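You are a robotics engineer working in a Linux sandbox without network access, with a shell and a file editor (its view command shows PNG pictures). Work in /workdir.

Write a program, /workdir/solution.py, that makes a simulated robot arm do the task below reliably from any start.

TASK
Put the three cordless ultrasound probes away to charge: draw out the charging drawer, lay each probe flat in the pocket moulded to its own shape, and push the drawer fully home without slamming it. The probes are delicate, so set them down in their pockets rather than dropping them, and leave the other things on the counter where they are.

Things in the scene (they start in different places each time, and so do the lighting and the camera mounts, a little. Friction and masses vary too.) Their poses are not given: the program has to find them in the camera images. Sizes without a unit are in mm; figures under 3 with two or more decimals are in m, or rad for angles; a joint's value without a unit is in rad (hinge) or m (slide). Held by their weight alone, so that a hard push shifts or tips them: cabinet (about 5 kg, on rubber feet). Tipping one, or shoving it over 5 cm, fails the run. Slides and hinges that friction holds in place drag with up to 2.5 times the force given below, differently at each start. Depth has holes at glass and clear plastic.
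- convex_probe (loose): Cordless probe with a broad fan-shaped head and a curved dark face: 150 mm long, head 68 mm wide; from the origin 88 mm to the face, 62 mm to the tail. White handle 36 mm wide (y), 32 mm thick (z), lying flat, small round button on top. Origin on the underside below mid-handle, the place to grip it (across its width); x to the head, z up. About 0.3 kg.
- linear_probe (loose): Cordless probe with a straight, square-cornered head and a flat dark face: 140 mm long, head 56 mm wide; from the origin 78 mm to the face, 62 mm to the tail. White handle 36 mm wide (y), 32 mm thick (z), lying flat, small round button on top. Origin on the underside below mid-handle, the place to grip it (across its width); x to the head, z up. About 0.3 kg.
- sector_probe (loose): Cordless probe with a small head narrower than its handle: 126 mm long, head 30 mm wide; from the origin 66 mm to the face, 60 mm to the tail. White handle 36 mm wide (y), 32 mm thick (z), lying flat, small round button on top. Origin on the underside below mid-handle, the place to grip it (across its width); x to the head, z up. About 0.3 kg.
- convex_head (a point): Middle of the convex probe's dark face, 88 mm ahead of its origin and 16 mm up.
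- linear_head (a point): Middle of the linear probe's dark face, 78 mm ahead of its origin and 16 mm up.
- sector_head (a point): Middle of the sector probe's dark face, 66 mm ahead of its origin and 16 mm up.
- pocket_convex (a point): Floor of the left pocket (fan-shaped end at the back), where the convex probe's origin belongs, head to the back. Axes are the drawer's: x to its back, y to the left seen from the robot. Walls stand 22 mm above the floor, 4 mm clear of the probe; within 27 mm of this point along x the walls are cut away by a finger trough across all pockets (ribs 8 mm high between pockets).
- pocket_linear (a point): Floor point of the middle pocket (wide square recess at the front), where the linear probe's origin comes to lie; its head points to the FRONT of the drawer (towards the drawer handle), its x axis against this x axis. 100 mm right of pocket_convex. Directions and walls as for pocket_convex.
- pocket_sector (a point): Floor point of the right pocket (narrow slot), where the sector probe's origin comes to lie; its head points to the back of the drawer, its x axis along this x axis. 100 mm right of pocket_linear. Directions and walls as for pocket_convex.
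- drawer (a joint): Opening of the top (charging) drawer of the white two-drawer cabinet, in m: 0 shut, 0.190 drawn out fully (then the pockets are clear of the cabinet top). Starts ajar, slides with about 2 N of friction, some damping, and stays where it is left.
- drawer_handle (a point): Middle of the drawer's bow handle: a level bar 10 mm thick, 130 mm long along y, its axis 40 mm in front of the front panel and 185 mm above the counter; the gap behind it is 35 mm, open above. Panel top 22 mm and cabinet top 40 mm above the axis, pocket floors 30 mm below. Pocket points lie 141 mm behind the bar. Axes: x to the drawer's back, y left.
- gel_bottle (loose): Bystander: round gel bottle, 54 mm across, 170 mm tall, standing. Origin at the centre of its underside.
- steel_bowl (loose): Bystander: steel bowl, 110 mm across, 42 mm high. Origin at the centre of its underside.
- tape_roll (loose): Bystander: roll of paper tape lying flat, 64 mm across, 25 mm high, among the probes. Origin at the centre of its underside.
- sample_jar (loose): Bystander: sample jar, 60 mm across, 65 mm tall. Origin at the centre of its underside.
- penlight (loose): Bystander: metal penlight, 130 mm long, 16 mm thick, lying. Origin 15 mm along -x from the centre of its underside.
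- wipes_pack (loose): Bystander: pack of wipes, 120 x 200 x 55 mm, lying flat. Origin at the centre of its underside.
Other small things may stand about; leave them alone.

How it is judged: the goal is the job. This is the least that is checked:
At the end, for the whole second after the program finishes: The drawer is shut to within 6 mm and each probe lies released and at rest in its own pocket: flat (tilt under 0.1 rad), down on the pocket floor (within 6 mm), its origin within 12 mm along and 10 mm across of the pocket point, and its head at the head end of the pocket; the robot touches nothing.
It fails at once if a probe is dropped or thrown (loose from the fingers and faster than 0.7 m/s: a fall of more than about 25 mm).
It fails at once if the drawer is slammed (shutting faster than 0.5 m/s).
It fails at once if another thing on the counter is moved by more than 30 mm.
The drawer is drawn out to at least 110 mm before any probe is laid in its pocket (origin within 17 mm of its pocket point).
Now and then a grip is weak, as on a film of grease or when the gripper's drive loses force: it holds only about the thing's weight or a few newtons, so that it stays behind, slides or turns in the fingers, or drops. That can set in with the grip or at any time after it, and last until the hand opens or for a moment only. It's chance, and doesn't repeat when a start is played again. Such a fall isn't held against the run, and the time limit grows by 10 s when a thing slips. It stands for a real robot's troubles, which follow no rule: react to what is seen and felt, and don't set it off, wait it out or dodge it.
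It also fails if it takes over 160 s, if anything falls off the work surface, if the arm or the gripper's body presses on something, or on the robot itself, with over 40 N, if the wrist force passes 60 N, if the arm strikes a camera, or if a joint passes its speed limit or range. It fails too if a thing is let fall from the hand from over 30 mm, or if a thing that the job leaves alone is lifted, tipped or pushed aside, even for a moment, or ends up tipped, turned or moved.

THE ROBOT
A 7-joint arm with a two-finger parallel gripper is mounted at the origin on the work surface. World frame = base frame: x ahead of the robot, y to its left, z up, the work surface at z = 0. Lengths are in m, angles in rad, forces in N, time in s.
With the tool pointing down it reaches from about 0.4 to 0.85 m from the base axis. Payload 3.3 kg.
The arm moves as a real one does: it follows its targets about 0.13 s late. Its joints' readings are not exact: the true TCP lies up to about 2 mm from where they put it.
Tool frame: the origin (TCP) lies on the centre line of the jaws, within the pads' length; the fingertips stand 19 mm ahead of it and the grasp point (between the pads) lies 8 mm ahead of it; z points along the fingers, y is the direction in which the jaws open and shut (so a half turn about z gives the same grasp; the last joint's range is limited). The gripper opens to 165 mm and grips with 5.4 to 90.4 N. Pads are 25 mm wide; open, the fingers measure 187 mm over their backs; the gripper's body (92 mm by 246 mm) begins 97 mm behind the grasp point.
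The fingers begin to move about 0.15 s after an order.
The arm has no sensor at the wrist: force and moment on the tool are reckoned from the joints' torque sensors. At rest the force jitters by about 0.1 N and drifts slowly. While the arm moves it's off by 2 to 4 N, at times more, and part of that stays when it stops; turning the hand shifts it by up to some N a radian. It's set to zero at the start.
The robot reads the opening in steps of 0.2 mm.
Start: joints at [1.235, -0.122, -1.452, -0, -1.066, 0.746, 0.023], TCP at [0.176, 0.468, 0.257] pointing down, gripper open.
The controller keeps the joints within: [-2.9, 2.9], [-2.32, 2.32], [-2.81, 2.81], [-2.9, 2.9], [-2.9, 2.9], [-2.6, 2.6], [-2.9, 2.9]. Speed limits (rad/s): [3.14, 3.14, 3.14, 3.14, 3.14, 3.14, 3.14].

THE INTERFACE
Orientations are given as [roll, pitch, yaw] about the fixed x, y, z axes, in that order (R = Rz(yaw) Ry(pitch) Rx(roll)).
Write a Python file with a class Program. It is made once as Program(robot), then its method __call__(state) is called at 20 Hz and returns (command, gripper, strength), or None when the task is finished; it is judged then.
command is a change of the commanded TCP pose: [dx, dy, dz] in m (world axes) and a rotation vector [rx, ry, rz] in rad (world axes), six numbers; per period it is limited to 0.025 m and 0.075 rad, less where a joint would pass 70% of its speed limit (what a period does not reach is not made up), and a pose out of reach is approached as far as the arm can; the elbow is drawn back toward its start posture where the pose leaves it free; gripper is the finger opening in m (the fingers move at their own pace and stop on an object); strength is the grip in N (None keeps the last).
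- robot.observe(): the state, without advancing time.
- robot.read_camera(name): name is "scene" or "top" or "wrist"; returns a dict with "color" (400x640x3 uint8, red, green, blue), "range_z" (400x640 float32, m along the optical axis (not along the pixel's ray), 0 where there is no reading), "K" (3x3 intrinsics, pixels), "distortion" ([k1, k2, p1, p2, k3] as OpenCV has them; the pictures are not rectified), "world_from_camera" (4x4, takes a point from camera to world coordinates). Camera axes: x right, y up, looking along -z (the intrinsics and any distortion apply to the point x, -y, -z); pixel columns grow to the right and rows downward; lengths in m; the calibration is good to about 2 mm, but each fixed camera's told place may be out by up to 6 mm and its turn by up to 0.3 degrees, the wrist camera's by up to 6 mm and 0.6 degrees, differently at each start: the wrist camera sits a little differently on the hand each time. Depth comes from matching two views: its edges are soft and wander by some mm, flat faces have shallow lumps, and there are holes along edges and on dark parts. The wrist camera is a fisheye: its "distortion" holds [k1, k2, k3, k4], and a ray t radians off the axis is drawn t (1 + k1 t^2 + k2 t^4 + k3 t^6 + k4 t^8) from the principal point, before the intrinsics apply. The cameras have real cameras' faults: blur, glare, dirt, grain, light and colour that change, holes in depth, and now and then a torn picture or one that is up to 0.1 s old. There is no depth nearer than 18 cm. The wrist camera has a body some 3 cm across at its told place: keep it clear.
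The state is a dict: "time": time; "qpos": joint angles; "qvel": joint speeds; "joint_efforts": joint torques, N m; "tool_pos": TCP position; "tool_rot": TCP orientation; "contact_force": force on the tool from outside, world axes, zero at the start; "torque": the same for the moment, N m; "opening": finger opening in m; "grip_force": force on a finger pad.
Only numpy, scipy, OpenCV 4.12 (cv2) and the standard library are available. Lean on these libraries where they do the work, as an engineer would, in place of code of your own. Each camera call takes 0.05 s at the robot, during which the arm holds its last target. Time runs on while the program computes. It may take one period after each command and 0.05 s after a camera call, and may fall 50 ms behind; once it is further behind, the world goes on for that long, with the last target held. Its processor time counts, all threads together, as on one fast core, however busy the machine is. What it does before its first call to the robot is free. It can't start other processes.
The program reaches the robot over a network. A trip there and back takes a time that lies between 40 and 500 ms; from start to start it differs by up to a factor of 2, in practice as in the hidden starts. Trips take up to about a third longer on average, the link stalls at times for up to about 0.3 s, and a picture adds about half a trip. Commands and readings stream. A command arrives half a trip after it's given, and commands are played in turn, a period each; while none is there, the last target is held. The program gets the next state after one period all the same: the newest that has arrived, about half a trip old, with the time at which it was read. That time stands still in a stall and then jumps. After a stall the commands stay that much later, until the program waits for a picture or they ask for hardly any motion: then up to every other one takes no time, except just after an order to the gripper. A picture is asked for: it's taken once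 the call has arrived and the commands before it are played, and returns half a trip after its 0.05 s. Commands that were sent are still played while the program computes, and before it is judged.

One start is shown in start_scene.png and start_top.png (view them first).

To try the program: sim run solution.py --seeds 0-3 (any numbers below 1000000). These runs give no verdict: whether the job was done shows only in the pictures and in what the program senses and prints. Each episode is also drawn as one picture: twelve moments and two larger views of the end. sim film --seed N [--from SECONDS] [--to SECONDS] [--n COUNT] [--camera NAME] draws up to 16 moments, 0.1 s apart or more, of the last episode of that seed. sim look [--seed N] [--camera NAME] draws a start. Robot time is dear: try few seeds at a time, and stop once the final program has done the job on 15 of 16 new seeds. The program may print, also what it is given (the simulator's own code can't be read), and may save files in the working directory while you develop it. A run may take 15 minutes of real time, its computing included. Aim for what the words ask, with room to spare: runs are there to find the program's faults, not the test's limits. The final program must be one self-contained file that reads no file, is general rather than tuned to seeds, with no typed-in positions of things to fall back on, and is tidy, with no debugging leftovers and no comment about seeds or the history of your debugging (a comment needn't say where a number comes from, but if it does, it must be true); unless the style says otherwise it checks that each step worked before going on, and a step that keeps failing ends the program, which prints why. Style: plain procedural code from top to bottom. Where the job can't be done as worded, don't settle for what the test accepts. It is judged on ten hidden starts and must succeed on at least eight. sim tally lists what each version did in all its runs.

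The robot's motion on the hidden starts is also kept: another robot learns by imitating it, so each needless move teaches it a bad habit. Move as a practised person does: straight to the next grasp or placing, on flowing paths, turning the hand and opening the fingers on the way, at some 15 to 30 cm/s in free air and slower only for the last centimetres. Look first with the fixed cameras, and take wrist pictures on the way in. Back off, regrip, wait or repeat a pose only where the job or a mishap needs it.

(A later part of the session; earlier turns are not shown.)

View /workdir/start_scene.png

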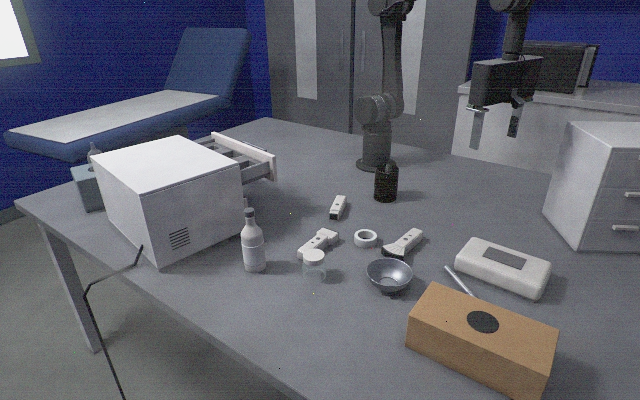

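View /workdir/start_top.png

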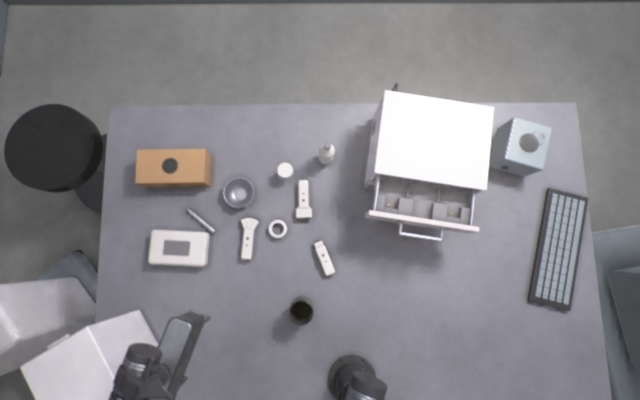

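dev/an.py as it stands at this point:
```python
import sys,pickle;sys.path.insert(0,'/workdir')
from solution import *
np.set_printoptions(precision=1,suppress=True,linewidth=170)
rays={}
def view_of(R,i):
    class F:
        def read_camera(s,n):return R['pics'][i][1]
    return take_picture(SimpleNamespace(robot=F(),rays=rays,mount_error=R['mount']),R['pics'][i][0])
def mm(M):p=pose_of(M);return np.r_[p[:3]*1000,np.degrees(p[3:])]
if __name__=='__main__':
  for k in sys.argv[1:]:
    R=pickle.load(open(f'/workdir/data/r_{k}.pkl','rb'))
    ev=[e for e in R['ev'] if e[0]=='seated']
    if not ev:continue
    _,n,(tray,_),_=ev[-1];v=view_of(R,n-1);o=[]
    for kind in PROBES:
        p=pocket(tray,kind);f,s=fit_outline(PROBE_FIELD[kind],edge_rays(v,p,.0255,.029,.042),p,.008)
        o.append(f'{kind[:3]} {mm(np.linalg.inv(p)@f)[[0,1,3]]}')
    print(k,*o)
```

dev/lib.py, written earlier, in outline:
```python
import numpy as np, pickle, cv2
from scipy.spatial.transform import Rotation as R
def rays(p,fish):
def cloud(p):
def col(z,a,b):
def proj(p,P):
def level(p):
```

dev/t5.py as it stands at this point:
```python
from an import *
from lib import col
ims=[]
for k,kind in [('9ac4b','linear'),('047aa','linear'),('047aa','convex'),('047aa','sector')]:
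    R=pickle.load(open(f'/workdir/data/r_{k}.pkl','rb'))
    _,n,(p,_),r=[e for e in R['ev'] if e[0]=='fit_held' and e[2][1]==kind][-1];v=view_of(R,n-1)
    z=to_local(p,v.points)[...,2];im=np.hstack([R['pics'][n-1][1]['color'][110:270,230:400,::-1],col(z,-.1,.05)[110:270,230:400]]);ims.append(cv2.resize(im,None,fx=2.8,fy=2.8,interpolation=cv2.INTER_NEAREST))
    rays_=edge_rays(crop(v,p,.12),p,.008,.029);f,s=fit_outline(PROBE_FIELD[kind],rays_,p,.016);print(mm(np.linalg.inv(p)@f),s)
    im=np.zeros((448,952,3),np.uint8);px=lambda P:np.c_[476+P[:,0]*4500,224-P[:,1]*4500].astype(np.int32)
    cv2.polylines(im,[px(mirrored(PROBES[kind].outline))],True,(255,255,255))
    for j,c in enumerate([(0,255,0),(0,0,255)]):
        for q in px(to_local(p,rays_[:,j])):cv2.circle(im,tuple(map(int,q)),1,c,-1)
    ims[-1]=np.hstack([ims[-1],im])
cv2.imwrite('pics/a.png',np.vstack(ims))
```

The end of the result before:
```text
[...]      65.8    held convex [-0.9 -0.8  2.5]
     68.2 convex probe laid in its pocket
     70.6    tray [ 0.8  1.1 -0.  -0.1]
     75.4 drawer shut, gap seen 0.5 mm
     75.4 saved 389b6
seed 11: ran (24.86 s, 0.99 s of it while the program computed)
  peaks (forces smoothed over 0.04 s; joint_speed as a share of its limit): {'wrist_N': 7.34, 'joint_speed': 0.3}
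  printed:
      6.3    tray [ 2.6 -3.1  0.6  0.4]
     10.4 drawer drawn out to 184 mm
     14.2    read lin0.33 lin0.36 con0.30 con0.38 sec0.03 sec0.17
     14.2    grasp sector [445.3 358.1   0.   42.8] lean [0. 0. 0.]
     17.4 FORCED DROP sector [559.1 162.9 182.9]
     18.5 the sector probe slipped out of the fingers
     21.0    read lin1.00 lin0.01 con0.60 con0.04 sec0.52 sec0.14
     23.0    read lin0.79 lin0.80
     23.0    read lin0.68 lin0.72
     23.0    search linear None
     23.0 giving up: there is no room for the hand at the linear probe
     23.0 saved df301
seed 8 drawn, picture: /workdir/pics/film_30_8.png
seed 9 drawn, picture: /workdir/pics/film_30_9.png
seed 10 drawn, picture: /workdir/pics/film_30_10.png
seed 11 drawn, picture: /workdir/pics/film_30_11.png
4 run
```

```bash
cd /workdir; cat > dev/pics.py <<'E'
from an import *
from lib import col
ims=[]
for a in sys.argv[1:]:
    k,t=a.split(':');R=pickle.load(open(f'/workdir/data/r_{k}.pkl','rb'))
    i=int(np.argmin([abs(s['time']-float(t)) for _,_,s in R['pics']]));z=view_of(R,i).points[...,2]
    s=np.s_[20:280,160:480];im=np.hstack([R['pics'][i][1]['color'][...,::-1][s],np.where(z[...,None]>.1,col(z,.15,.235),col(z,-.005,.06))[s]])
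    im=cv2.resize(im,None,fx=1.5,fy=1.5);cv2.putText(im,a,(5,380),0,.6,(0,255,255));ims.append(im)
if len(ims)%2:ims.append(ims[0]*0)
cv2.imwrite('/workdir/pics/a.png',np.vstack([np.hstack(ims[i:i+2]) for i in range(0,len(ims),2)]))
E
python3 dev/pics.py 6f366:21.5 6f366:25.3 1db8c:22.4 1db8c:43.8 389b6:52.2 389b6:54.6 df301:21 df301:23
```

View /workdir/pics/a.png

View /workdir/pics/film_30_11.png

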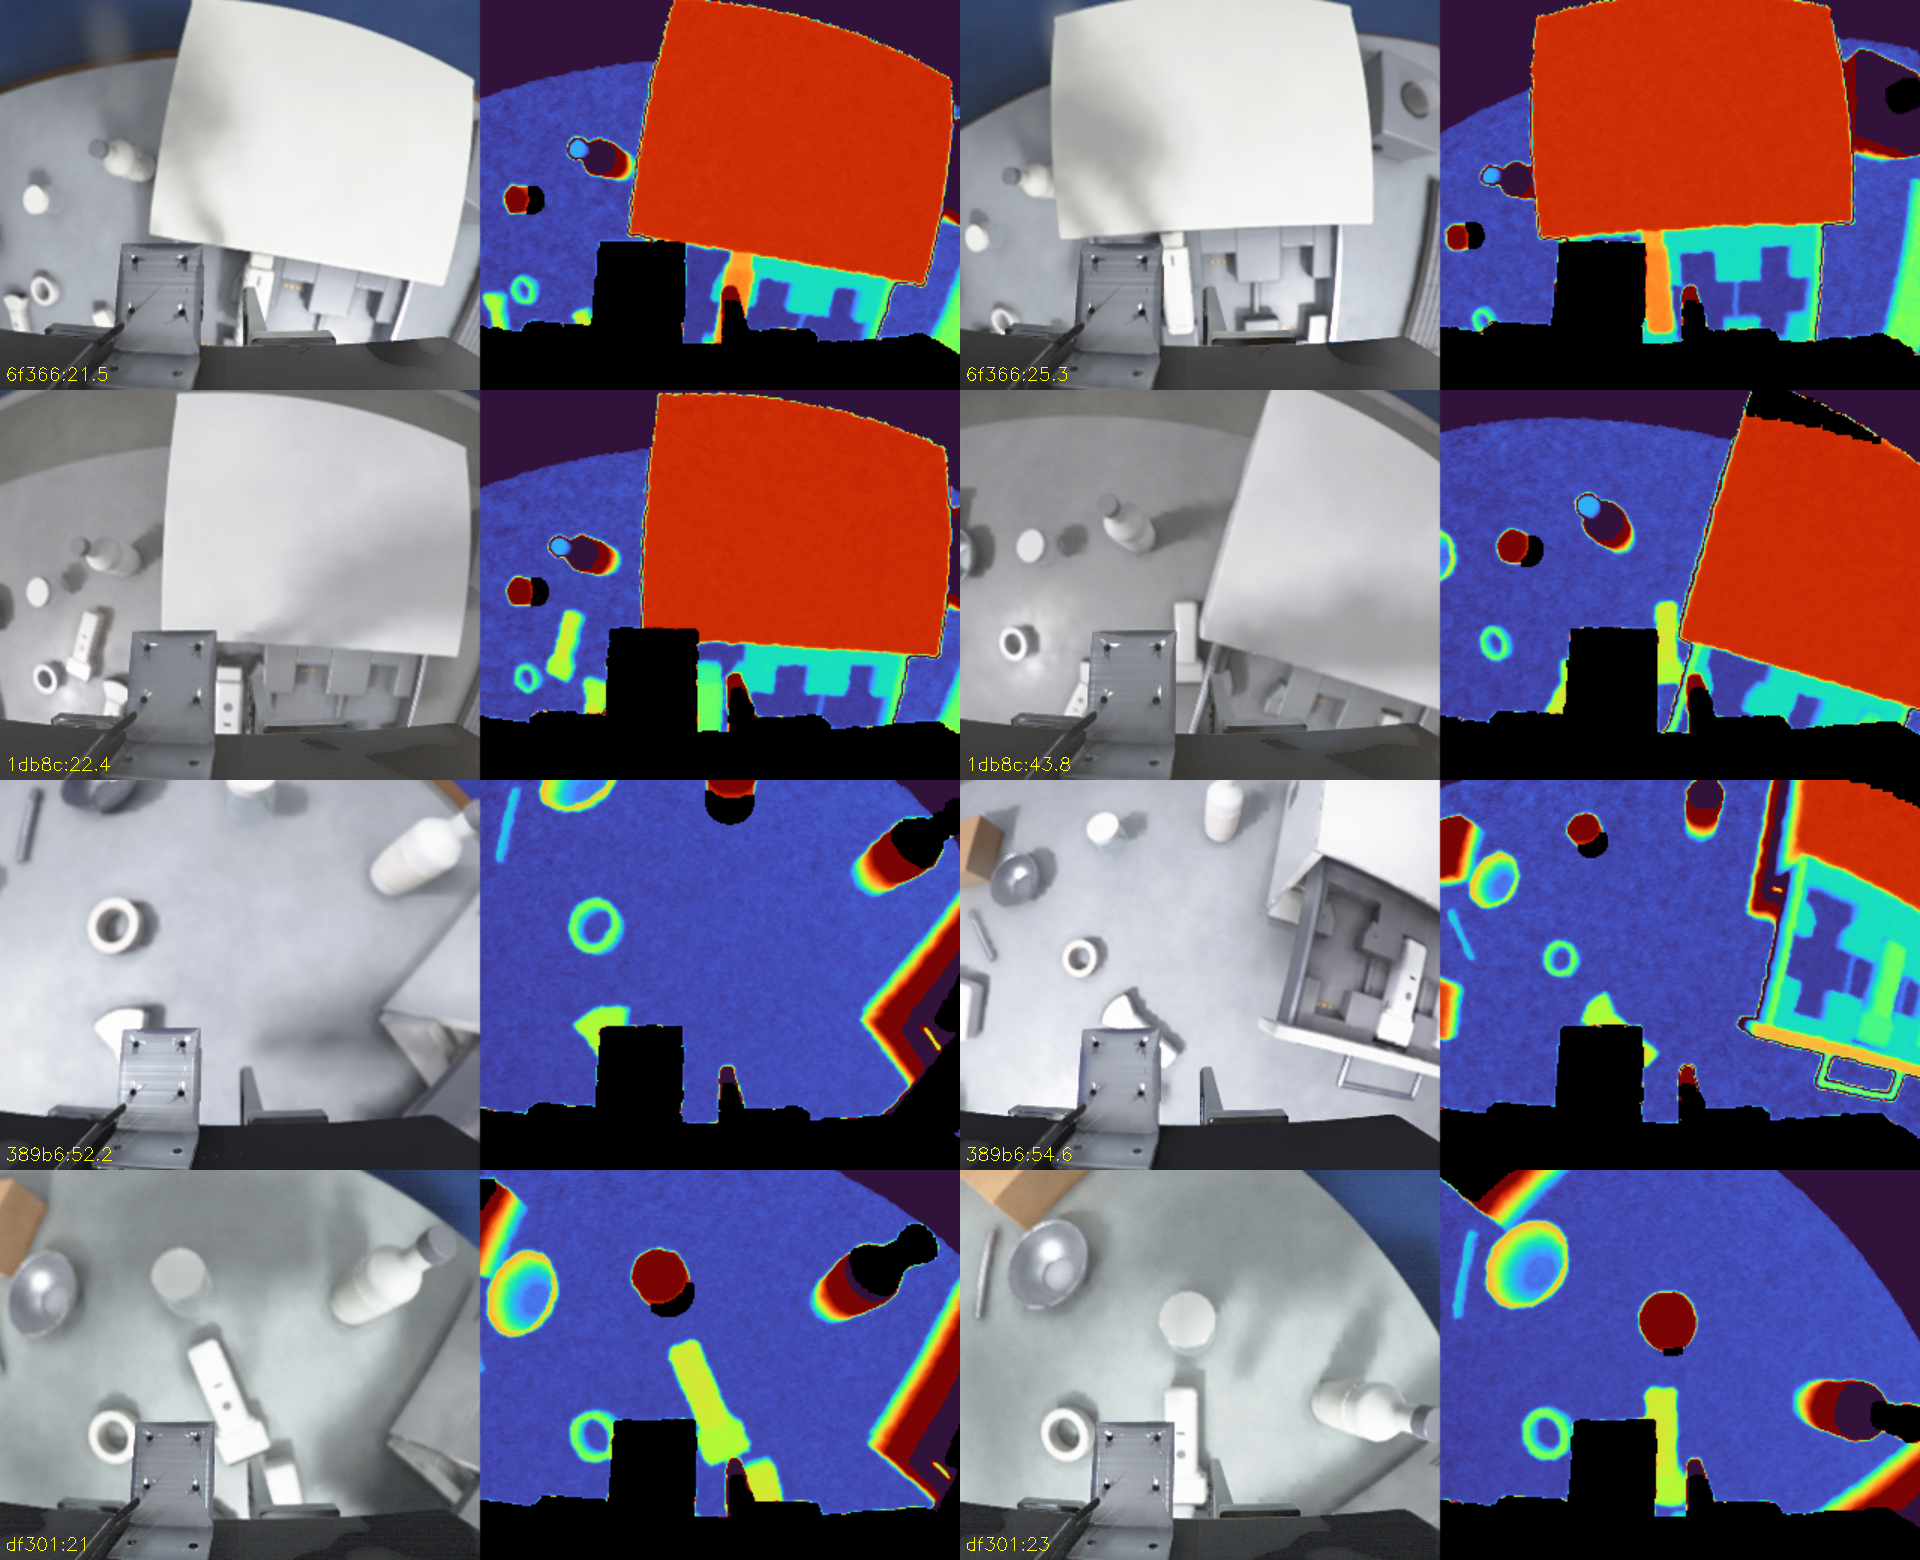

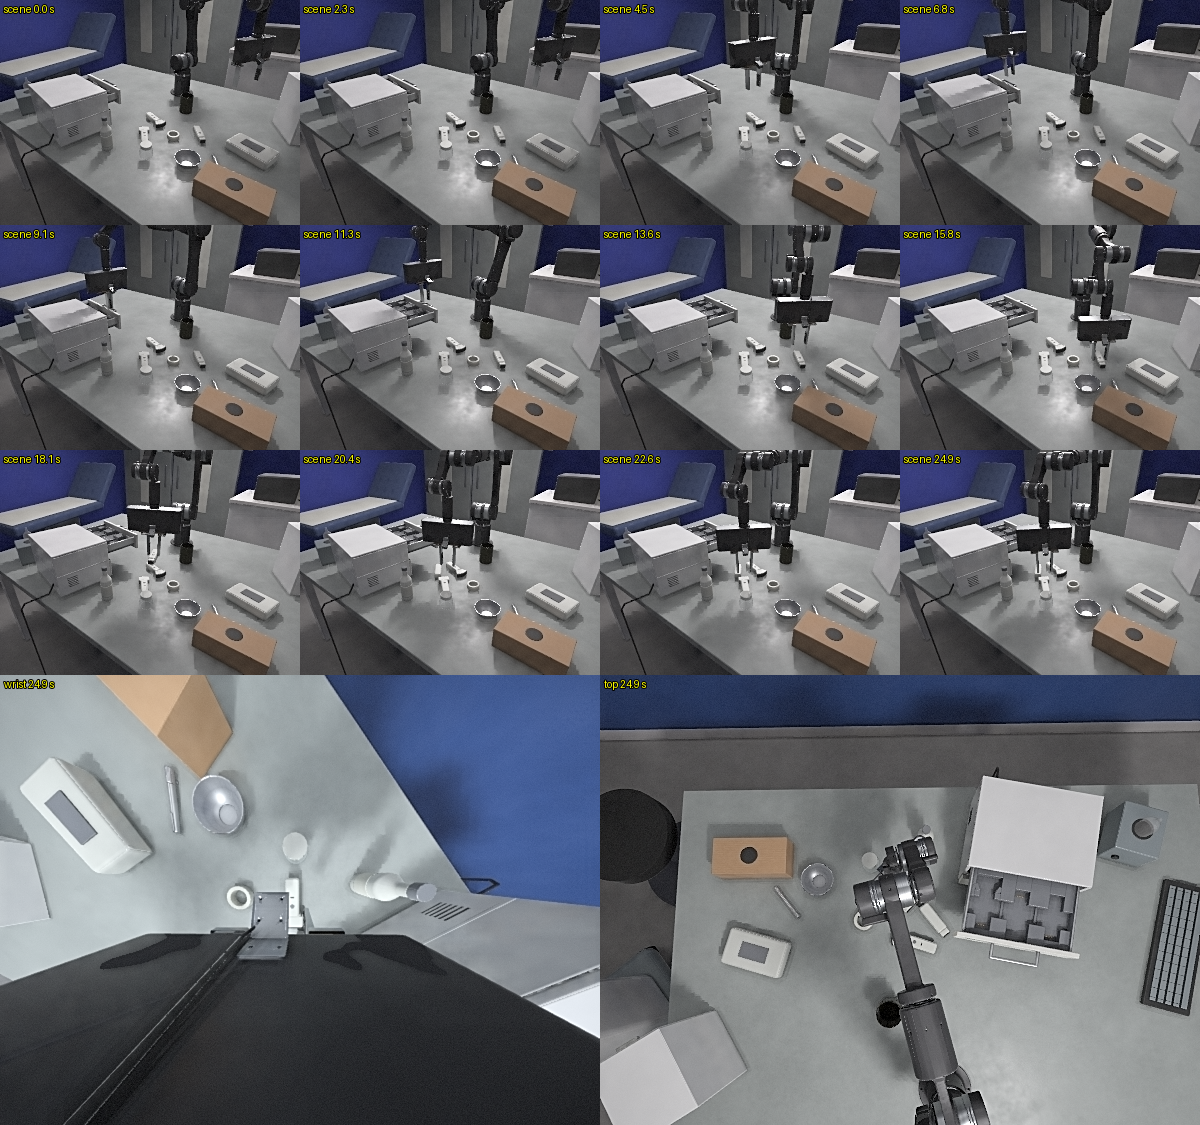

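```bash
cd /workdir; python3 - <<'E'
import pickle,numpy as np,glob
for k in ['dcdb3','047aa','f5359']:
  L=pickle.load(open(f'/workdir/data/r_{k}.pkl','rb'))['log']
  for i in range(1,len(L)):
    if L[i-1][0]['opening']>0.033 and L[i][0]['opening']<=0.033 and L[i][0]['tool_pos'][2]<.18:
        print(k,[(round(s['time'],2),round(s['opening']*1000,1),round(s['grip_force']),round(float(s['tool_pos'][2])*1000)) for s,_,_ in L[i-30:i+2:2]])
E
sed -n '/^def probe_spots/,/^def rough_probes/p;/^def search/,/^def put_away/p' solution.py | head -5
```

```text
dcdb3 [(17.6, 54.0, 0, 30), (17.7, 54.0, 0, 30), (17.77, 54.0, 0, 30), (17.87, 53.6, 0, 30), (17.91, 48.3, 0, 30), (18.01, 35.9, 45, 30), (18.19, 35.9, 23, 30), (18.28, 35.9, 18, 30), (18.35, 35.9, 18, 30), (18.45, 35.9, 18, 30), (18.56, 35.9, 18, 30), (18.66, 35.9, 18, 30), (18.78, 35.9, 18, 30), (18.88, 35.9, 18, 30), (18.98, 35.9, 18, 35), (19.1, 24.6, 0, 54)]
047aa [(37.09, 54.0, 0, 48), (37.17, 54.0, 0, 40), (37.27, 54.0, 0, 34), (37.27, 54.0, 0, 34), (37.45, 54.0, 0, 30), (37.53, 51.0, 0, 30), (37.69, 35.9, 35, 30), (37.78, 35.9, 35, 30), (37.88, 36.1, 9, 30), (37.92, 36.1, 9, 30), (37.98, 36.1, 9, 30), (38.16, 36.1, 9, 30), (38.28, 36.1, 9, 30), (38.38, 36.1, 9, 31), (38.44, 36.1, 9, 36), (38.54, 27.6, 0, 54)]
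f5359 [(15.47, 54.0, 0, 43), (15.54, 54.0, 0, 37), (15.64, 54.0, 0, 33), (15.72, 54.0, 0, 31), (15.82, 54.0, 0, 31), (15.97, 39.6, 0, 31), (16.08, 35.9, 35, 31), (16.18, 35.9, 35, 31), (16.26, 35.9, 15, 31), (16.36, 35.9, 15, 30), (16.49, 35.9, 15, 30), (16.59, 35.9, 15, 30), (16.68, 35.9, 15, 30), (16.77, 35.9, 15, 30), (16.79, 35.9, 15, 30), (16.98, 30.9, 0, 53)]
def probe_spots(view, mask, flat):
    """The spots of the probe-sized patches of a mask; those that aren't `flat` on the counter may be tilted."""
    spots = []
    for points in patches(view, mask, 5):
        middle = points.mean(axis=0)
```

```bash
cd /workdir; sed -n '/^def probe_spots/,$p' solution.py
```

```text
def probe_spots(view, mask, flat):
    """The spots of the probe-sized patches of a mask; those that aren't `flat` on the counter may be tilted."""
    spots = []
    for points in patches(view, mask, 5):
        middle = points.mean(axis=0)
        spot = frame(middle[0], middle[1], 0, bearing(np.linalg.eigh(np.cov(points[:, :2].T))[1][:, 1]))
        if not flat:
            local = to_local(spot, points)
            along, across, height = fit_linear(local[:, :2], local[:, 2], 0.001)
            spot = spot @ frame(0, 0, height, 0, -np.arctan(along), np.arctan(across)) @ frame(z=0.001 - HANDLE_TOP)
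        low, high = np.percentile(to_local(spot, points)[:, :2], [1, 99], axis=0)
        length, width = high - low
        if 0.08 < length < 0.18 and 0.012 < width < 0.08:
            spots.append(spot @ frame((low[0] + high[0]) / 2))
    return spots


def spots_on_counter(view):
    return probe_spots(view, np.abs(view.points[..., 2] - HEAD_TOP) < 0.009, flat=True)


def spots_in_drawer(view, scene):
    points = to_local(scene.tray, view.points)
    mask = (np.abs(points - [0.007, 0, WALL_TOP + 0.03]) < [0.09, 0.146, 0.026]).all(axis=2)
    for kind in PROBES.keys() - scene.spots.keys():
        beside = distance(PROBE_FIELD[kind], to_local(pocket(scene.tray, kind), view.points)) > 0.006
        mask &= beside | (points[..., 2] > FLOOR + HANDLE_TOP + 0.004)
    return probe_spots(view, mask, flat=False)


def rough_probes(view, cabinet):
    """Each probe's spot, x towards its head, or None. A doubt is settled for the smaller turn into the pocket."""
    def doubt(reading):
        misfit, kind, place = reading
        return misfit + 0.04 * (1 - place[:3, 0] @ pocket(cabinet, kind)[:3, 0])

    best = []
    for spot in spots_on_counter(view):
        readings = read_probe(view, spot, PROBES)
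        best.append([min((reading for reading in readings if reading[1] == kind), key=doubt) for kind in PROBES])
    if len(best) < len(PROBES):
        return None
    rows, columns = linear_sum_assignment([[doubt(reading) for reading in row] for row in best])
    chosen = [best[row][column] for row, column in zip(rows, columns)]
    if max(misfit for misfit, _, _ in chosen) > 0.55:
        return None
    return {kind: place @ middle_of(kind) for _, kind, place in chosen}


def refine_spots(view, spots):
    """Correct the spots, and above all which end is the head, of the probes that a wrist view shows clearly."""
    for kind, spot in spots.items():
        (misfit, _, place), (reverse, _, _) = sorted(read_probe(view, spot, [kind]), key=lambda reading: reading[0])
        if misfit < min(0.2, reverse - 0.05):
            spots[kind] = place @ middle_of(kind)


def seated(view, tray, kind):
    """Whether a probe lies flat on its pocket's floor; None if the view doesn't show it."""
    errors = top_errors(view, pocket(tray, kind), kind)
    return bool(np.mean(np.abs(errors) < 0.0035) > 0.8) if len(errors) >= 60 else None


def fit_held(view, place, kind):
    """The frame of the probe in the fingers, which may have slid or pitched from `place`, or None."""
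    view = crop(view, place, 0.12)
    points = view.points[view.points[..., 2] > SIDE_TOP + 0.012]
    x, y, z = to_local(place, points).T
    strip = (np.abs(y) < 0.011) & (np.abs(x) < 0.055) & (z < 0.06)
    x, z = x[strip], z[strip] - np.where(x[strip] < PROBES[kind].neck, HANDLE_TOP, HEAD_TOP)
    if len(x) < 40 or np.ptp(x) < 0.025:
        return None
    slope, offset = fit_linear(x, z, 0.001)
    if np.mean(np.abs(slope * x + offset - z) < 0.003) < 0.6:
        return None
    pivot = frame(PROBES[kind].grip, 0, GRIP_HEIGHT - PADS_AHEAD)
    pitched = pivot @ frame(pitch=-np.arctan(slope)) @ np.linalg.inv(pivot)
    top = to_world(pitched, np.array([0, 0, HANDLE_TOP]))
    place = place @ frame(z=slope * top[0] + offset + HANDLE_TOP - top[2]) @ pitched
    rays = edge_rays(view, place, 0.0, SHOULDER, HANDLE_TOP + 0.01)
    fitted, _ = fit_outline(PROBE_FIELD[kind], rays, place, 0.016)
    slide = to_local(place, fitted[:3, 3])[0]
    return place @ frame(np.sign(slide) * np.clip(2 * (abs(slide) - 0.0025), 0, abs(slide)))


# ------------------------------------------------------------------ obstacles

def things_on_counter(view, hand, cabinet, spots):
    """The highest point in each square centimetre, without the robot, the drawer and the probes."""
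    along, across, height = np.moveaxis(to_local(frame(yaw=bearing(hand[:3, 3])), view.points), -1, 0)
    arm = (height > CABINET_TOP) & (np.abs(across) < 0.16) & (along < np.linalg.norm(hand[:2, 3]) + 0.12)
    points = view.points[(height > 0.012) & (np.hypot(along, across) > 0.15) & ~grown(arm, 11)]
    drawer = (np.abs(to_local(cabinet, points)[:, :2] - [-0.15, 0]) < [0.16, 0.19]).all(axis=1)
    points = points[~drawer]
    for kind, spot in spots.items():
        beside = distance(PROBE_FIELD[kind], to_local(spot @ np.linalg.inv(middle_of(kind)), points)) > 0.012
        points = points[beside | (points[:, 2] > HANDLE_TOP + 0.01)]
    points = points[np.argsort(-points[:, 2])]
    return points[np.unique(np.round(points[:, :2] / 0.01), axis=0, return_index=True)[1]]


def obstacles(scene, but=None):
    """Points on the tops of everything the hand must clear, `but` one probe."""
    walls = level_grid((-0.0875, 0.103), 0.31)
    walls[:, 2] = np.where(np.abs(walls[:, 1]) > 0.149, SIDE_TOP, WALL_TOP)
    drawer = np.vstack([walls[distance(WALL_FIELD, walls) < 0],
                        level_grid((-0.1, -0.086), 0.34) + [0, 0, PANEL_TOP],
                        level_grid((-0.146, -0.1), 0.13) + [0, 0, BAR_HEIGHT + BAR_THICK / 2]])
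    front = level_grid((0, 0.02), CABINET_WIDTH) + [0, 0, CABINET_TOP]
    probe = level_grid((-0.075, 0.076), 0.04) + [0, 0, HANDLE_TOP]
    return np.vstack([scene.things, to_world(scene.tray, drawer), to_world(scene.cabinet, front),
                      *(to_world(scene.spots.get(kind, pocket(scene.tray, kind)), probe) for kind in PROBES if kind != but)])


def headroom(points, hand, parts, margin):
    """How far the hand could sink straight down before one of its parts, widened by the margin, met a point."""
    points = to_local(hand, points[np.abs(points[:, :2] - hand[:2, 3]).max(axis=1) < 0.22])
    up = hand[2, :3] + 1e-9
    room = 1.0
    for back, front, half, underside in parts:
        first = ([back - margin, -half - margin, underside] - points) / up
        second = ([front + margin, half + margin, HAND_TOP] - points) / up
        entry, leave = np.minimum(first, second).max(axis=1), np.maximum(first, second).min(axis=1)
        room = entry[entry < leave].min(initial=room)
    return room


def fits(points, hand, margin):
    """Whether the hand can come straight down to a frame, its body keeping a margin from the points."""
    return headroom(points, hand, BODY, margin) > margin and headroom(points, hand, FINGERS, 0.0015) > 0.003


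# ------------------------------------------------------------------ moving

def hand_frame(state):
    roll, pitch, yaw = state["tool_rot"]
    return frame(*state["tool_pos"], yaw, pitch, roll) @ frame(pitch=np.pi)


def hand_pose(hand):
    """The hand's pose, its yaw counted the way round that the last joint can turn."""
    pose = pose_of(hand)
    pose[3] = bearing(pose) + wrap(pose[3] - bearing(pose))
    return pose


def command(rig, pose):
    turn = Rotation.from_euler("ZYX", pose[3:]) * Rotation.from_euler("ZYX", rig.target[3:]).inv()
    change = np.r_[pose[:3] - rig.target[:3], turn.as_rotvec()]
    rig.target = pose
    return change, rig.opening, rig.strength


def hold(rig, seconds, until=lambda: False):
    """Keep still for a time, or until a condition holds; returns whether it does."""
    for _ in range(round(seconds / PERIOD)):
        if until():
            return True
        yield command(rig, rig.target)
    return until()


def travel(rig, legs, halt=lambda: False, opening=None):
    """Pass through (hand frame, speed) legs with blended corners, the fingers going to `opening` half way.

    Brakes and returns False as soon as `halt` holds.
    """
    poses = np.array([rig.target] + [hand_pose(hand) for hand, _ in legs])
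    steps = np.diff(poses, axis=0)
    spans = np.maximum(np.linalg.norm(steps[:, :3], axis=1) / [speed for _, speed in legs],
                       np.linalg.norm(steps[:, 3:], axis=1) / TURN_RATE)
    times = np.r_[0, np.cumsum(spans)]
    lead = len(BLEND) // 2
    clock = PERIOD * np.arange(1 - lead, np.ceil(times[-1] / PERIOD) + lead + 1)
    path = convolve1d(np.array([np.interp(clock, times, axis) for axis in poses.T]).T, BLEND, axis=0, mode="nearest")
    for index, pose in enumerate(path):
        if halt():
            step = pose - rig.target
            for share in (0.7, 0.4, 0.15):
                yield command(rig, rig.target + share * step)
            return False
        if opening is not None and 2 * index >= len(path):
            rig.opening = opening
        yield command(rig, pose)
    return True


def route(rig, points, goal, parts, rise=0.0, speed=FAST):
    """Legs that first rise by at least `rise`, then swing round the base in the lowest arch over the points."""
    start, end = rig.target, hand_pose(goal)
    shares = np.linspace(0, 1, 31)
    poses = np.linspace(start, end, len(shares))
    radii = np.linspace(np.hypot(*start[:2]), np.hypot(*end[:2]), len(shares))
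    bearings = np.linspace(bearing(start), bearing(end), len(shares))
    poses[:, :2] = np.c_[radii * np.cos(bearings), radii * np.sin(bearings)]
    heights = np.array([pose[2] + max(0, MARGIN - headroom(points, frame(*pose), parts, MARGIN)) for pose in poses])
    heights[0] = max(heights[0], start[2] + rise)
    corners = np.sort(ConvexHull(np.vstack([np.c_[shares, heights], [[0, -1], [1, -1]]])).vertices)[:-2]
    poses[:, 2] = np.interp(shares, shares[corners], heights[corners])
    return [(frame(*pose), speed) for pose in poses] + [(goal, speed)]


def look(rig):
    """A wrist view once the arm is at rest, which is also when the target is squared with the arm's reading."""
    yield from hold(rig, 0.25)
    view = take_picture(rig, "wrist")
    rig.state = rig.robot.observe()
    rig.rest_force = np.array(rig.state["contact_force"])
    error = hand_pose(hand_frame(rig.state)) - rig.target
    view.hand = frame(*rig.target + error)
    rig.target = rig.target + error * (0.5 if np.abs(error[:3]).max() < 0.004 else 1.0)
    return view


def look_for(rig, what, measure):
    """Take wrist pictures until `measure` finds something in one; returns that and the view."""
    for _ in range(TRIES):
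        view = yield from look(rig)
        found = measure(view)
        if found is not None:
            return found, view
    raise Failure(f"can't make out {what}")


def push_back(rig, direction):
    """The force against a motion in a direction, counted from the last look."""
    return (rig.rest_force - rig.state["contact_force"]) @ direction


def bumped(rig):
    return push_back(rig, [0, 0, -1]) > BUMP


def arrived(rig, tolerance):
    return np.linalg.norm(rig.state["tool_pos"] - rig.target[:3]) < tolerance


def grips(rig, width):
    """Whether the fingers stand at a thing's width, or at the little more that it takes askew."""
    return -0.003 < rig.state["opening"] - width < 0.006


def holding(rig):
    return grips(rig, HANDLE_WIDTH)


def take_hold(rig, legs, width, strength):
    """Go down along the legs and close the fingers; returns whether they got there and grip something this wide."""
    if not (yield from travel(rig, legs, lambda: bumped(rig))):
        return False
    rig.opening, rig.strength = 0.0, strength
    yield from hold(rig, 1.5, lambda: rig.state["grip_force"] > 0.5 * strength or bumped(rig))
    yield from hold(rig, 0.3, lambda: grips(rig, width))
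    return arrived(rig, 0.006) and grips(rig, width)


def lay_down(rig, legs):
    """Lower the probe along the legs; returns whether it got there, unhindered and still held."""
    def hindered():
        return bumped(rig) or not holding(rig)

    if (yield from travel(rig, legs, hindered)):
        yield from hold(rig, 1.2, lambda: arrived(rig, 0.008) or hindered())
    return holding(rig) and rig.state["tool_pos"][2] - legs[-1][0][2, 3] < 0.008


def release(rig, opening):
    rig.opening = opening
    yield from hold(rig, 0.25)


# ------------------------------------------------------------------ the drawer

def survey(rig):
    """The scene as the top camera shows it. `spots` holds the probes that are still to be put away."""
    for _ in range(TRIES):
        view = take_picture(rig, "top")
        shift = levelling(view)
        if shift is None:
            continue
        view = moved(view, shift)
        cabinet = rough_cabinet(view)
        if cabinet is None:
            continue
        opening, spots = drawer_opening(view, cabinet), rough_probes(view, cabinet)
        if opening is not None and spots is not None:
            things = things_on_counter(view, hand_frame(rig.state), cabinet, spots)
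            return SimpleNamespace(cabinet=cabinet, tray=tray_of(cabinet, opening), spots=spots, things=things)
    raise Failure("the top camera doesn't show the cabinet and three probes")


def measure_drawer(rig, scene):
    """Update the cabinet and the tray from above the handle; returns the drawer's opening and the view."""
    def measure(view):
        cabinet = fit_cabinet(view, scene.cabinet)
        opening = None if cabinet is None else drawer_opening(view, cabinet)
        return None if opening is None else (cabinet, opening)

    (scene.cabinet, opening), view = yield from look_for(rig, "the drawer's front", measure)
    scene.tray = tray_of(scene.cabinet, opening)
    return opening, view


def align_scene(rig, scene):
    """Look at the drawer from above its handle, and shift what the top camera saw to match."""
    rough = scene.tray
    opening, view = yield from measure_drawer(rig, scene)
    tray = fit_tray(view, scene.tray)
    if tray is not None:
        scene.cabinet = scene.cabinet @ frame(y=to_local(scene.tray, tray[:3, 3])[1])
        scene.tray = tray_of(scene.cabinet, opening)
    scene.things += (scene.tray - rough)[:3, 3]
    refine_spots(view, scene.spots)


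def draw_out(rig, scene):
    """Grip the handle from above and draw the drawer out."""
    def at_bar(tray, height):
        return tray @ frame(-BAR_TO_POCKETS, 0, height, np.pi / 2)

    for _ in range(TRIES):
        legs = route(rig, obstacles(scene), at_bar(scene.tray, LOOK_AT_BAR), BODY + FINGERS)
        yield from travel(rig, legs, opening=BAR_OPENING)
        yield from align_scene(rig, scene)
        legs = [(at_bar(scene.tray, PANEL_TOP + 0.022), MEDIUM), (at_bar(scene.tray, BAR_GRIP_HEIGHT), SLOW)]
        if (yield from take_hold(rig, legs, BAR_THICK, BAR_STRENGTH)):
            legs = [(at_bar(tray_of(scene.cabinet, DRAWN_OUT - 0.012), BAR_GRIP_HEIGHT), MEDIUM),
                    (at_bar(tray_of(scene.cabinet, DRAWN_OUT), BAR_GRIP_HEIGHT), SLOW)]
            yield from travel(rig, legs, lambda: push_back(rig, -scene.cabinet[:3, 0]) > 2 * BUMP)
            yield from hold(rig, 1.2, lambda: arrived(rig, 0.003))
            slack = (rig.state["opening"] - BAR_THICK) / 2
            opening = -to_local(scene.cabinet, rig.state["tool_pos"])[0] - BAR_AHEAD - slack
            scene.tray = tray_of(scene.cabinet, opening)
            if opening > DRAWN_OUT - 0.006:
                yield from release(rig, BAR_OPENING)
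                print(f"drawer drawn out to {1000 * opening:.0f} mm")
                return
        yield from release(rig, BAR_OPENING)
        print("the drawer didn't come out; taking the handle again")
    raise Failure("can't draw the drawer out")


def before_bar(tray, height, gap):
    """The hand in front of the handle, with a gap between the edges of its fingers and the bar."""
    return tray @ frame(-BAR_TO_POCKETS - BAR_THICK / 2 - PAD_HALF - gap, 0, height)


def check_seats(view, scene):
    """Mark any probe that was laid down but doesn't lie right as still to be done."""
    for kind in PROBES:
        if kind not in scene.spots and seated(view, scene.tray, kind) is False:
            print(f"the {kind} probe doesn't lie right in its pocket")
            scene.spots[kind] = pocket(scene.tray, kind) @ middle_of(kind)


def check_pockets(rig, scene):
    """On the way to the handle, see that every probe lies in its pocket."""
    def measure(view):
        tray = fit_tray(view, scene.tray)
        return None if tray is None or any(seated(view, tray, kind) is None for kind in PROBES) else tray

    legs = route(rig, obstacles(scene), before_bar(scene.tray, LOOK_AT_BAR, 0.012), BODY + FINGERS)
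    yield from travel(rig, legs)
    scene.tray, view = yield from look_for(rig, "the probes in their pockets", measure)
    cabinet = fit_cabinet(view, scene.cabinet)
    scene.cabinet = scene.cabinet if cabinet is None else cabinet
    check_seats(view, scene)


def push_home(rig, scene):
    """Push the handle with the edges of the fingers, slowly at the end, and see that the drawer is shut."""
    for _ in range(TRIES):
        shut = tray_of(scene.cabinet, 0)
        opening = -to_local(shut, scene.tray[:3, 3])[0]
        legs = [(before_bar(scene.tray, PANEL_TOP + 0.01, 0.012), MEDIUM),
                (before_bar(scene.tray, BAR_GRIP_HEIGHT, 0.012), MEDIUM),
                (before_bar(scene.tray, BAR_GRIP_HEIGHT, 0), SLOW),
                (before_bar(shut, BAR_GRIP_HEIGHT, min(opening, 0.012)), MEDIUM),
                (before_bar(shut, BAR_GRIP_HEIGHT, -0.003), CREEP)]
        yield from travel(rig, legs, lambda: push_back(rig, shut[:3, 0]) > 2 * BUMP)
        yield from hold(rig, 0.2)
        here = frame(*rig.target)
        legs = [(here @ frame(-0.015, 0, 0.008), MEDIUM), (here @ frame(-0.025, 0, LOOK_AT_BAR - here[2, 3]), MEDIUM)]
        yield from travel(rig, legs)
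        opening, _ = yield from measure_drawer(rig, scene)
        if opening < 0.003:
            print(f"drawer shut, gap seen {1000 * opening:.1f} mm")
            return
        print(f"the drawer still stands {1000 * opening:.0f} mm open")
    raise Failure("can't shut the drawer")


# ------------------------------------------------------------------ the probes

def grasp_of(place, kind):
    """The hand on a probe, the way round that suits its pocket unless the last joint can't turn so far."""
    hand = place @ frame(PROBES[kind].grip, 0, GRIP_HEIGHT, PROBES[kind].pocket_yaw)
    pose = hand_pose(hand)
    return hand if abs(pose[3] - bearing(pose)) < YAW_RANGE else hand @ frame(yaw=np.pi)


def clear_grasp(points, place, kind):
    """The grasp nearest the plain one, leant or raised if need be, that keeps the hand off the points."""
    x, y = place[:2, 3]
    points = np.vstack([points, level_grid((-0.05, 0.051), 0.1) + [x, y, 0]])
    plain = grasp_of(place, kind)
    changes = product((0, 0.005, 0.01), (0, -0.15, 0.15, -0.3, -0.45), (0, 0.1, -0.1, 0.2, -0.2, 0.35, -0.35))
    changes = sorted(changes, key=lambda change: np.abs(change) @ [30, 1, 3])
    for margin, (lift, pitch, roll) in product((0.012, 0.005), changes):
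        hand = plain @ frame(0, 0, lift - PADS_AHEAD, 0, pitch, roll) @ frame(z=PADS_AHEAD)
        if fits(points, hand, margin):
            return hand
    raise Failure(f"there is no room for the hand at the {kind} probe")


def search(view, scene, kind):
    """A probe's frame, wherever the view shows it on the counter or in the drawer, or None."""
    others = [spot for other, spot in scene.spots.items() if other != kind]
    readings = []
    for spots, level in ((spots_on_counter(view), HANDLE_TOP / 2), (spots_in_drawer(view, scene), HEAD_TOP - 0.005)):
        for spot in spots:
            if all(apart(spot, other) > 0.035 for other in others):
                readings += read_probe(view, spot, [kind], level)
    misfit, _, place = min(readings, key=lambda reading: reading[0], default=(1, kind, None))
    return place if misfit < 0.35 else None


def hover_over(rig, scene, place, kind):
    """Bring the open, upright hand over a probe and look down at it."""
    x, y, z, yaw, _, _ = hand_pose(grasp_of(place, kind))
    hover = frame(x, y, z + LOOK_AT_PROBE, yaw)
    points = obstacles(scene)
    hover[2, 3] += max(0, MARGIN - headroom(points, hover, BODY + FINGERS, MARGIN))
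    yield from travel(rig, route(rig, points, hover, BODY + FINGERS), opening=PROBE_OPENING)
    return (yield from look(rig))


def find_lost(rig, scene, view, kind):
    """Look round for a probe that isn't where it was expected, and return its frame."""
    x, y = scene.spots[kind][:2, 3]
    lookouts = [frame(x, y, LOOK_AT_POCKET, bearing((x, y))) @ frame(-0.07),
                before_bar(scene.tray, LOOK_AT_POCKET, -0.04),
                scene.tray @ frame(-BAR_TO_POCKETS, CABINET_WIDTH, LOOK_AT_POCKET)]
    place = search(view, scene, kind)
    while place is None and lookouts:
        yield from travel(rig, route(rig, obstacles(scene), lookouts.pop(0), BODY + FINGERS))
        place = search((yield from look(rig)), scene, kind)
    if place is None:
        raise Failure(f"can't find the {kind} probe lying flat on the counter or in the drawer")
    return place


def approach(rig, scene, kind):
    """Go to a probe and make out what and where it is. Returns its kind and frame, None if it is in its pocket."""
    spot = scene.spots[kind]
    view = yield from hover_over(rig, scene, spot @ np.linalg.inv(middle_of(kind)), kind)
    if spot[2, 3] < FLOOR / 2:
        misfit, seen, place = min(read_probe(view, spot, scene.spots), key=lambda reading: reading[0])
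        if misfit < 0.2:
            if seen != kind:
                scene.spots[kind] = scene.spots[seen] @ frame(yaw=PROBES[seen].pocket_yaw - PROBES[kind].pocket_yaw)
            kind = seen
        else:
            place = yield from find_lost(rig, scene, view, kind)
    else:
        tray = fit_tray(view, scene.tray)
        scene.tray = scene.tray if tray is None else tray
        if seated(view, scene.tray, kind):
            return kind, None
        place = yield from find_lost(rig, scene, view, kind)
    scene.spots[kind] = place @ middle_of(kind)
    grasp = hand_pose(grasp_of(place, kind))
    if np.linalg.norm(grasp[:2] - rig.target[:2]) > 0.04 or abs(grasp[3] - rig.target[3]) > 0.5:
        closer = search((yield from hover_over(rig, scene, place, kind)), scene, kind)
        place = place if closer is None else closer
    return kind, place


def note_loss(rig, scene, kind, held):
    """Open the hand, and expect the probe below where it left the fingers."""
    x, y, _, yaw, _, _ = pose_of(rig.last_held @ held @ middle_of(kind))
    over_drawer = (np.abs(to_local(scene.tray, np.array([x, y, 0]))[:2]) < [0.11, 0.16]).all()
    scene.spots[kind] = frame(x, y, WALL_TOP if over_drawer else 0, yaw)
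    yield from release(rig, PROBE_OPENING)


def free_place(rig, points, turn):
    """The nearest hand frame, turned so far from the arm's bearing, at which a probe can be laid on the counter."""
    hands = [frame(yaw=angle) @ frame(radius, 0, GRIP_HEIGHT, turn)
             for radius, angle in product(np.arange(0.44, 0.66, 0.02), bearing(rig.target) + np.arange(0, 1.3, 0.05))]
    for margin in (0.035, 0.015):
        for hand in hands:
            if headroom(points, hand, BODY + FINGERS + LOAD[:1], margin) > 0:
                return hand
    raise Failure("there is no room on the counter to take a new grip")


def set_down(rig, scene, kind, held):
    """Lay a badly held probe on the counter. The hand sinks in an arc about its low end, so that it swings flat."""
    points = obstacles(scene, but=kind)
    wrong_way = held[0, 0] * np.cos(PROBES[kind].pocket_yaw) < 0
    hand = free_place(rig, points, np.pi / 3 if wrong_way else 0)
    low_end = -np.sign(held[0, 0] * held[2, 0]) if abs(held[2, 0]) > 0.15 else 0
    arc = [hand @ frame(low_end * 0.075 * (1 - np.cos(angle)), 0, 0.07 * np.sin(angle))
           for angle in np.linspace(np.pi / 2, 0, 9)]
    legs = route(rig, points, arc[0], BODY + FINGERS + LOAD)
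    if (yield from travel(rig, legs, lambda: not holding(rig))):
        rig.rest_force = np.array(rig.state["contact_force"])
        yield from lay_down(rig, [(place, SLOW) for place in arc])
    yield from note_loss(rig, scene, kind, held)


def put_away(rig, scene, kind):
    """One try at a probe. Returns what went wrong, or None once it is in its pocket."""
    kind, place = yield from approach(rig, scene, kind)
    if place is None:
        del scene.spots[kind]
        return None

    points = obstacles(scene, but=kind)
    hand = clear_grasp(points, place, kind)
    legs = route(rig, points, frame(z=0.04) @ hand, BODY, speed=MEDIUM) + [(frame(z=0.015) @ hand, MEDIUM), (hand, SLOW)]
    if not (yield from take_hold(rig, legs, HANDLE_WIDTH, PROBE_STRENGTH)):
        yield from release(rig, PROBE_OPENING)
        return f"missed the grip on the {kind} probe"
    held = np.linalg.inv(hand) @ place
    if rig.state["opening"] < HANDLE_WIDTH + 0.0004:        # the jaws have squared the probe up
        held = frame(z=-PADS_AHEAD, roll=np.arcsin(held[1, 2])) @ frame(z=PADS_AHEAD) @ held
    if held[0, 0] * np.cos(PROBES[kind].pocket_yaw) < 0:
        yield from set_down(rig, scene, kind, held)
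        return f"had to turn the {kind} probe round on the counter"

    hover = frame(z=LOOK_AT_POCKET - FLOOR - GRIP_HEIGHT) @ pocket(scene.tray, kind) @ np.linalg.inv(held)
    yield from travel(rig, route(rig, points, hover, BODY + FINGERS + LOAD, rise=0.04), lambda: not holding(rig))
    if holding(rig):
        scene.tray, view = yield from look_for(rig, "the pockets", lambda view: fit_tray(view, scene.tray))
        check_seats(view, scene)
    if not holding(rig):
        yield from note_loss(rig, scene, kind, held)
        return f"the {kind} probe slipped out of the fingers"

    place = fit_held(view, view.hand @ held, kind)
    if place is None:
        yield from set_down(rig, scene, kind, held @ frame(pitch=1.0))
        return f"the {kind} probe swung down in the fingers"
    held = np.linalg.inv(view.hand) @ place
    hand = pocket(scene.tray, kind) @ np.linalg.inv(held)
    if abs(held[2, 0]) > 0.6 or not fits(obstacles(scene, but=kind), hand, 0.005):
        yield from set_down(rig, scene, kind, held)
        return f"the {kind} probe shifted too far in the fingers"

    legs = [(frame(z=0.055) @ hand, MEDIUM), (frame(z=0.028) @ hand, MEDIUM), (hand, CREEP)]
    if (yield from lay_down(rig, legs)):
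        yield from release(rig, PROBE_OPENING)
        del scene.spots[kind]
        print(f"{kind} probe laid in its pocket")
        return None
    if holding(rig):
        yield from set_down(rig, scene, kind, held)
    else:
        yield from note_loss(rig, scene, kind, held)
    return f"the {kind} probe didn't go into its pocket"


# ------------------------------------------------------------------ the job

def job(rig):
    rig.target = hand_pose(hand_frame(rig.state))
    scene = survey(rig)
    refine_spots(calibrate_wrist(rig), scene.spots)
    yield from draw_out(rig, scene)
    for _ in range(len(PROBES) + 2 * TRIES):
        kind = next(kind for kind in PROBES if kind in scene.spots)
        trouble = yield from put_away(rig, scene, kind)
        if trouble:
            print(trouble)
        if not scene.spots:
            yield from check_pockets(rig, scene)
        if not scene.spots:
            yield from push_home(rig, scene)
            return
    raise Failure(f"too many failed tries; still out: {', '.join(scene.spots)}")


class Program:
    def __init__(self, robot):
        self.rig = SimpleNamespace(robot=robot, state=None, target=None, opening=None, strength=None,
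                                   rest_force=None, last_held=None, rays={}, mount_error={})
        self.steps = job(self.rig)

    def __call__(self, state):
        rig = self.rig
        rig.state = state
        if rig.opening is None:
            rig.opening = state["opening"]
        if holding(rig):
            rig.last_held = hand_frame(state)
        try:
            return next(self.steps, None)
        except Failure as reason:
            print(f"giving up: {reason}")
            return None
```

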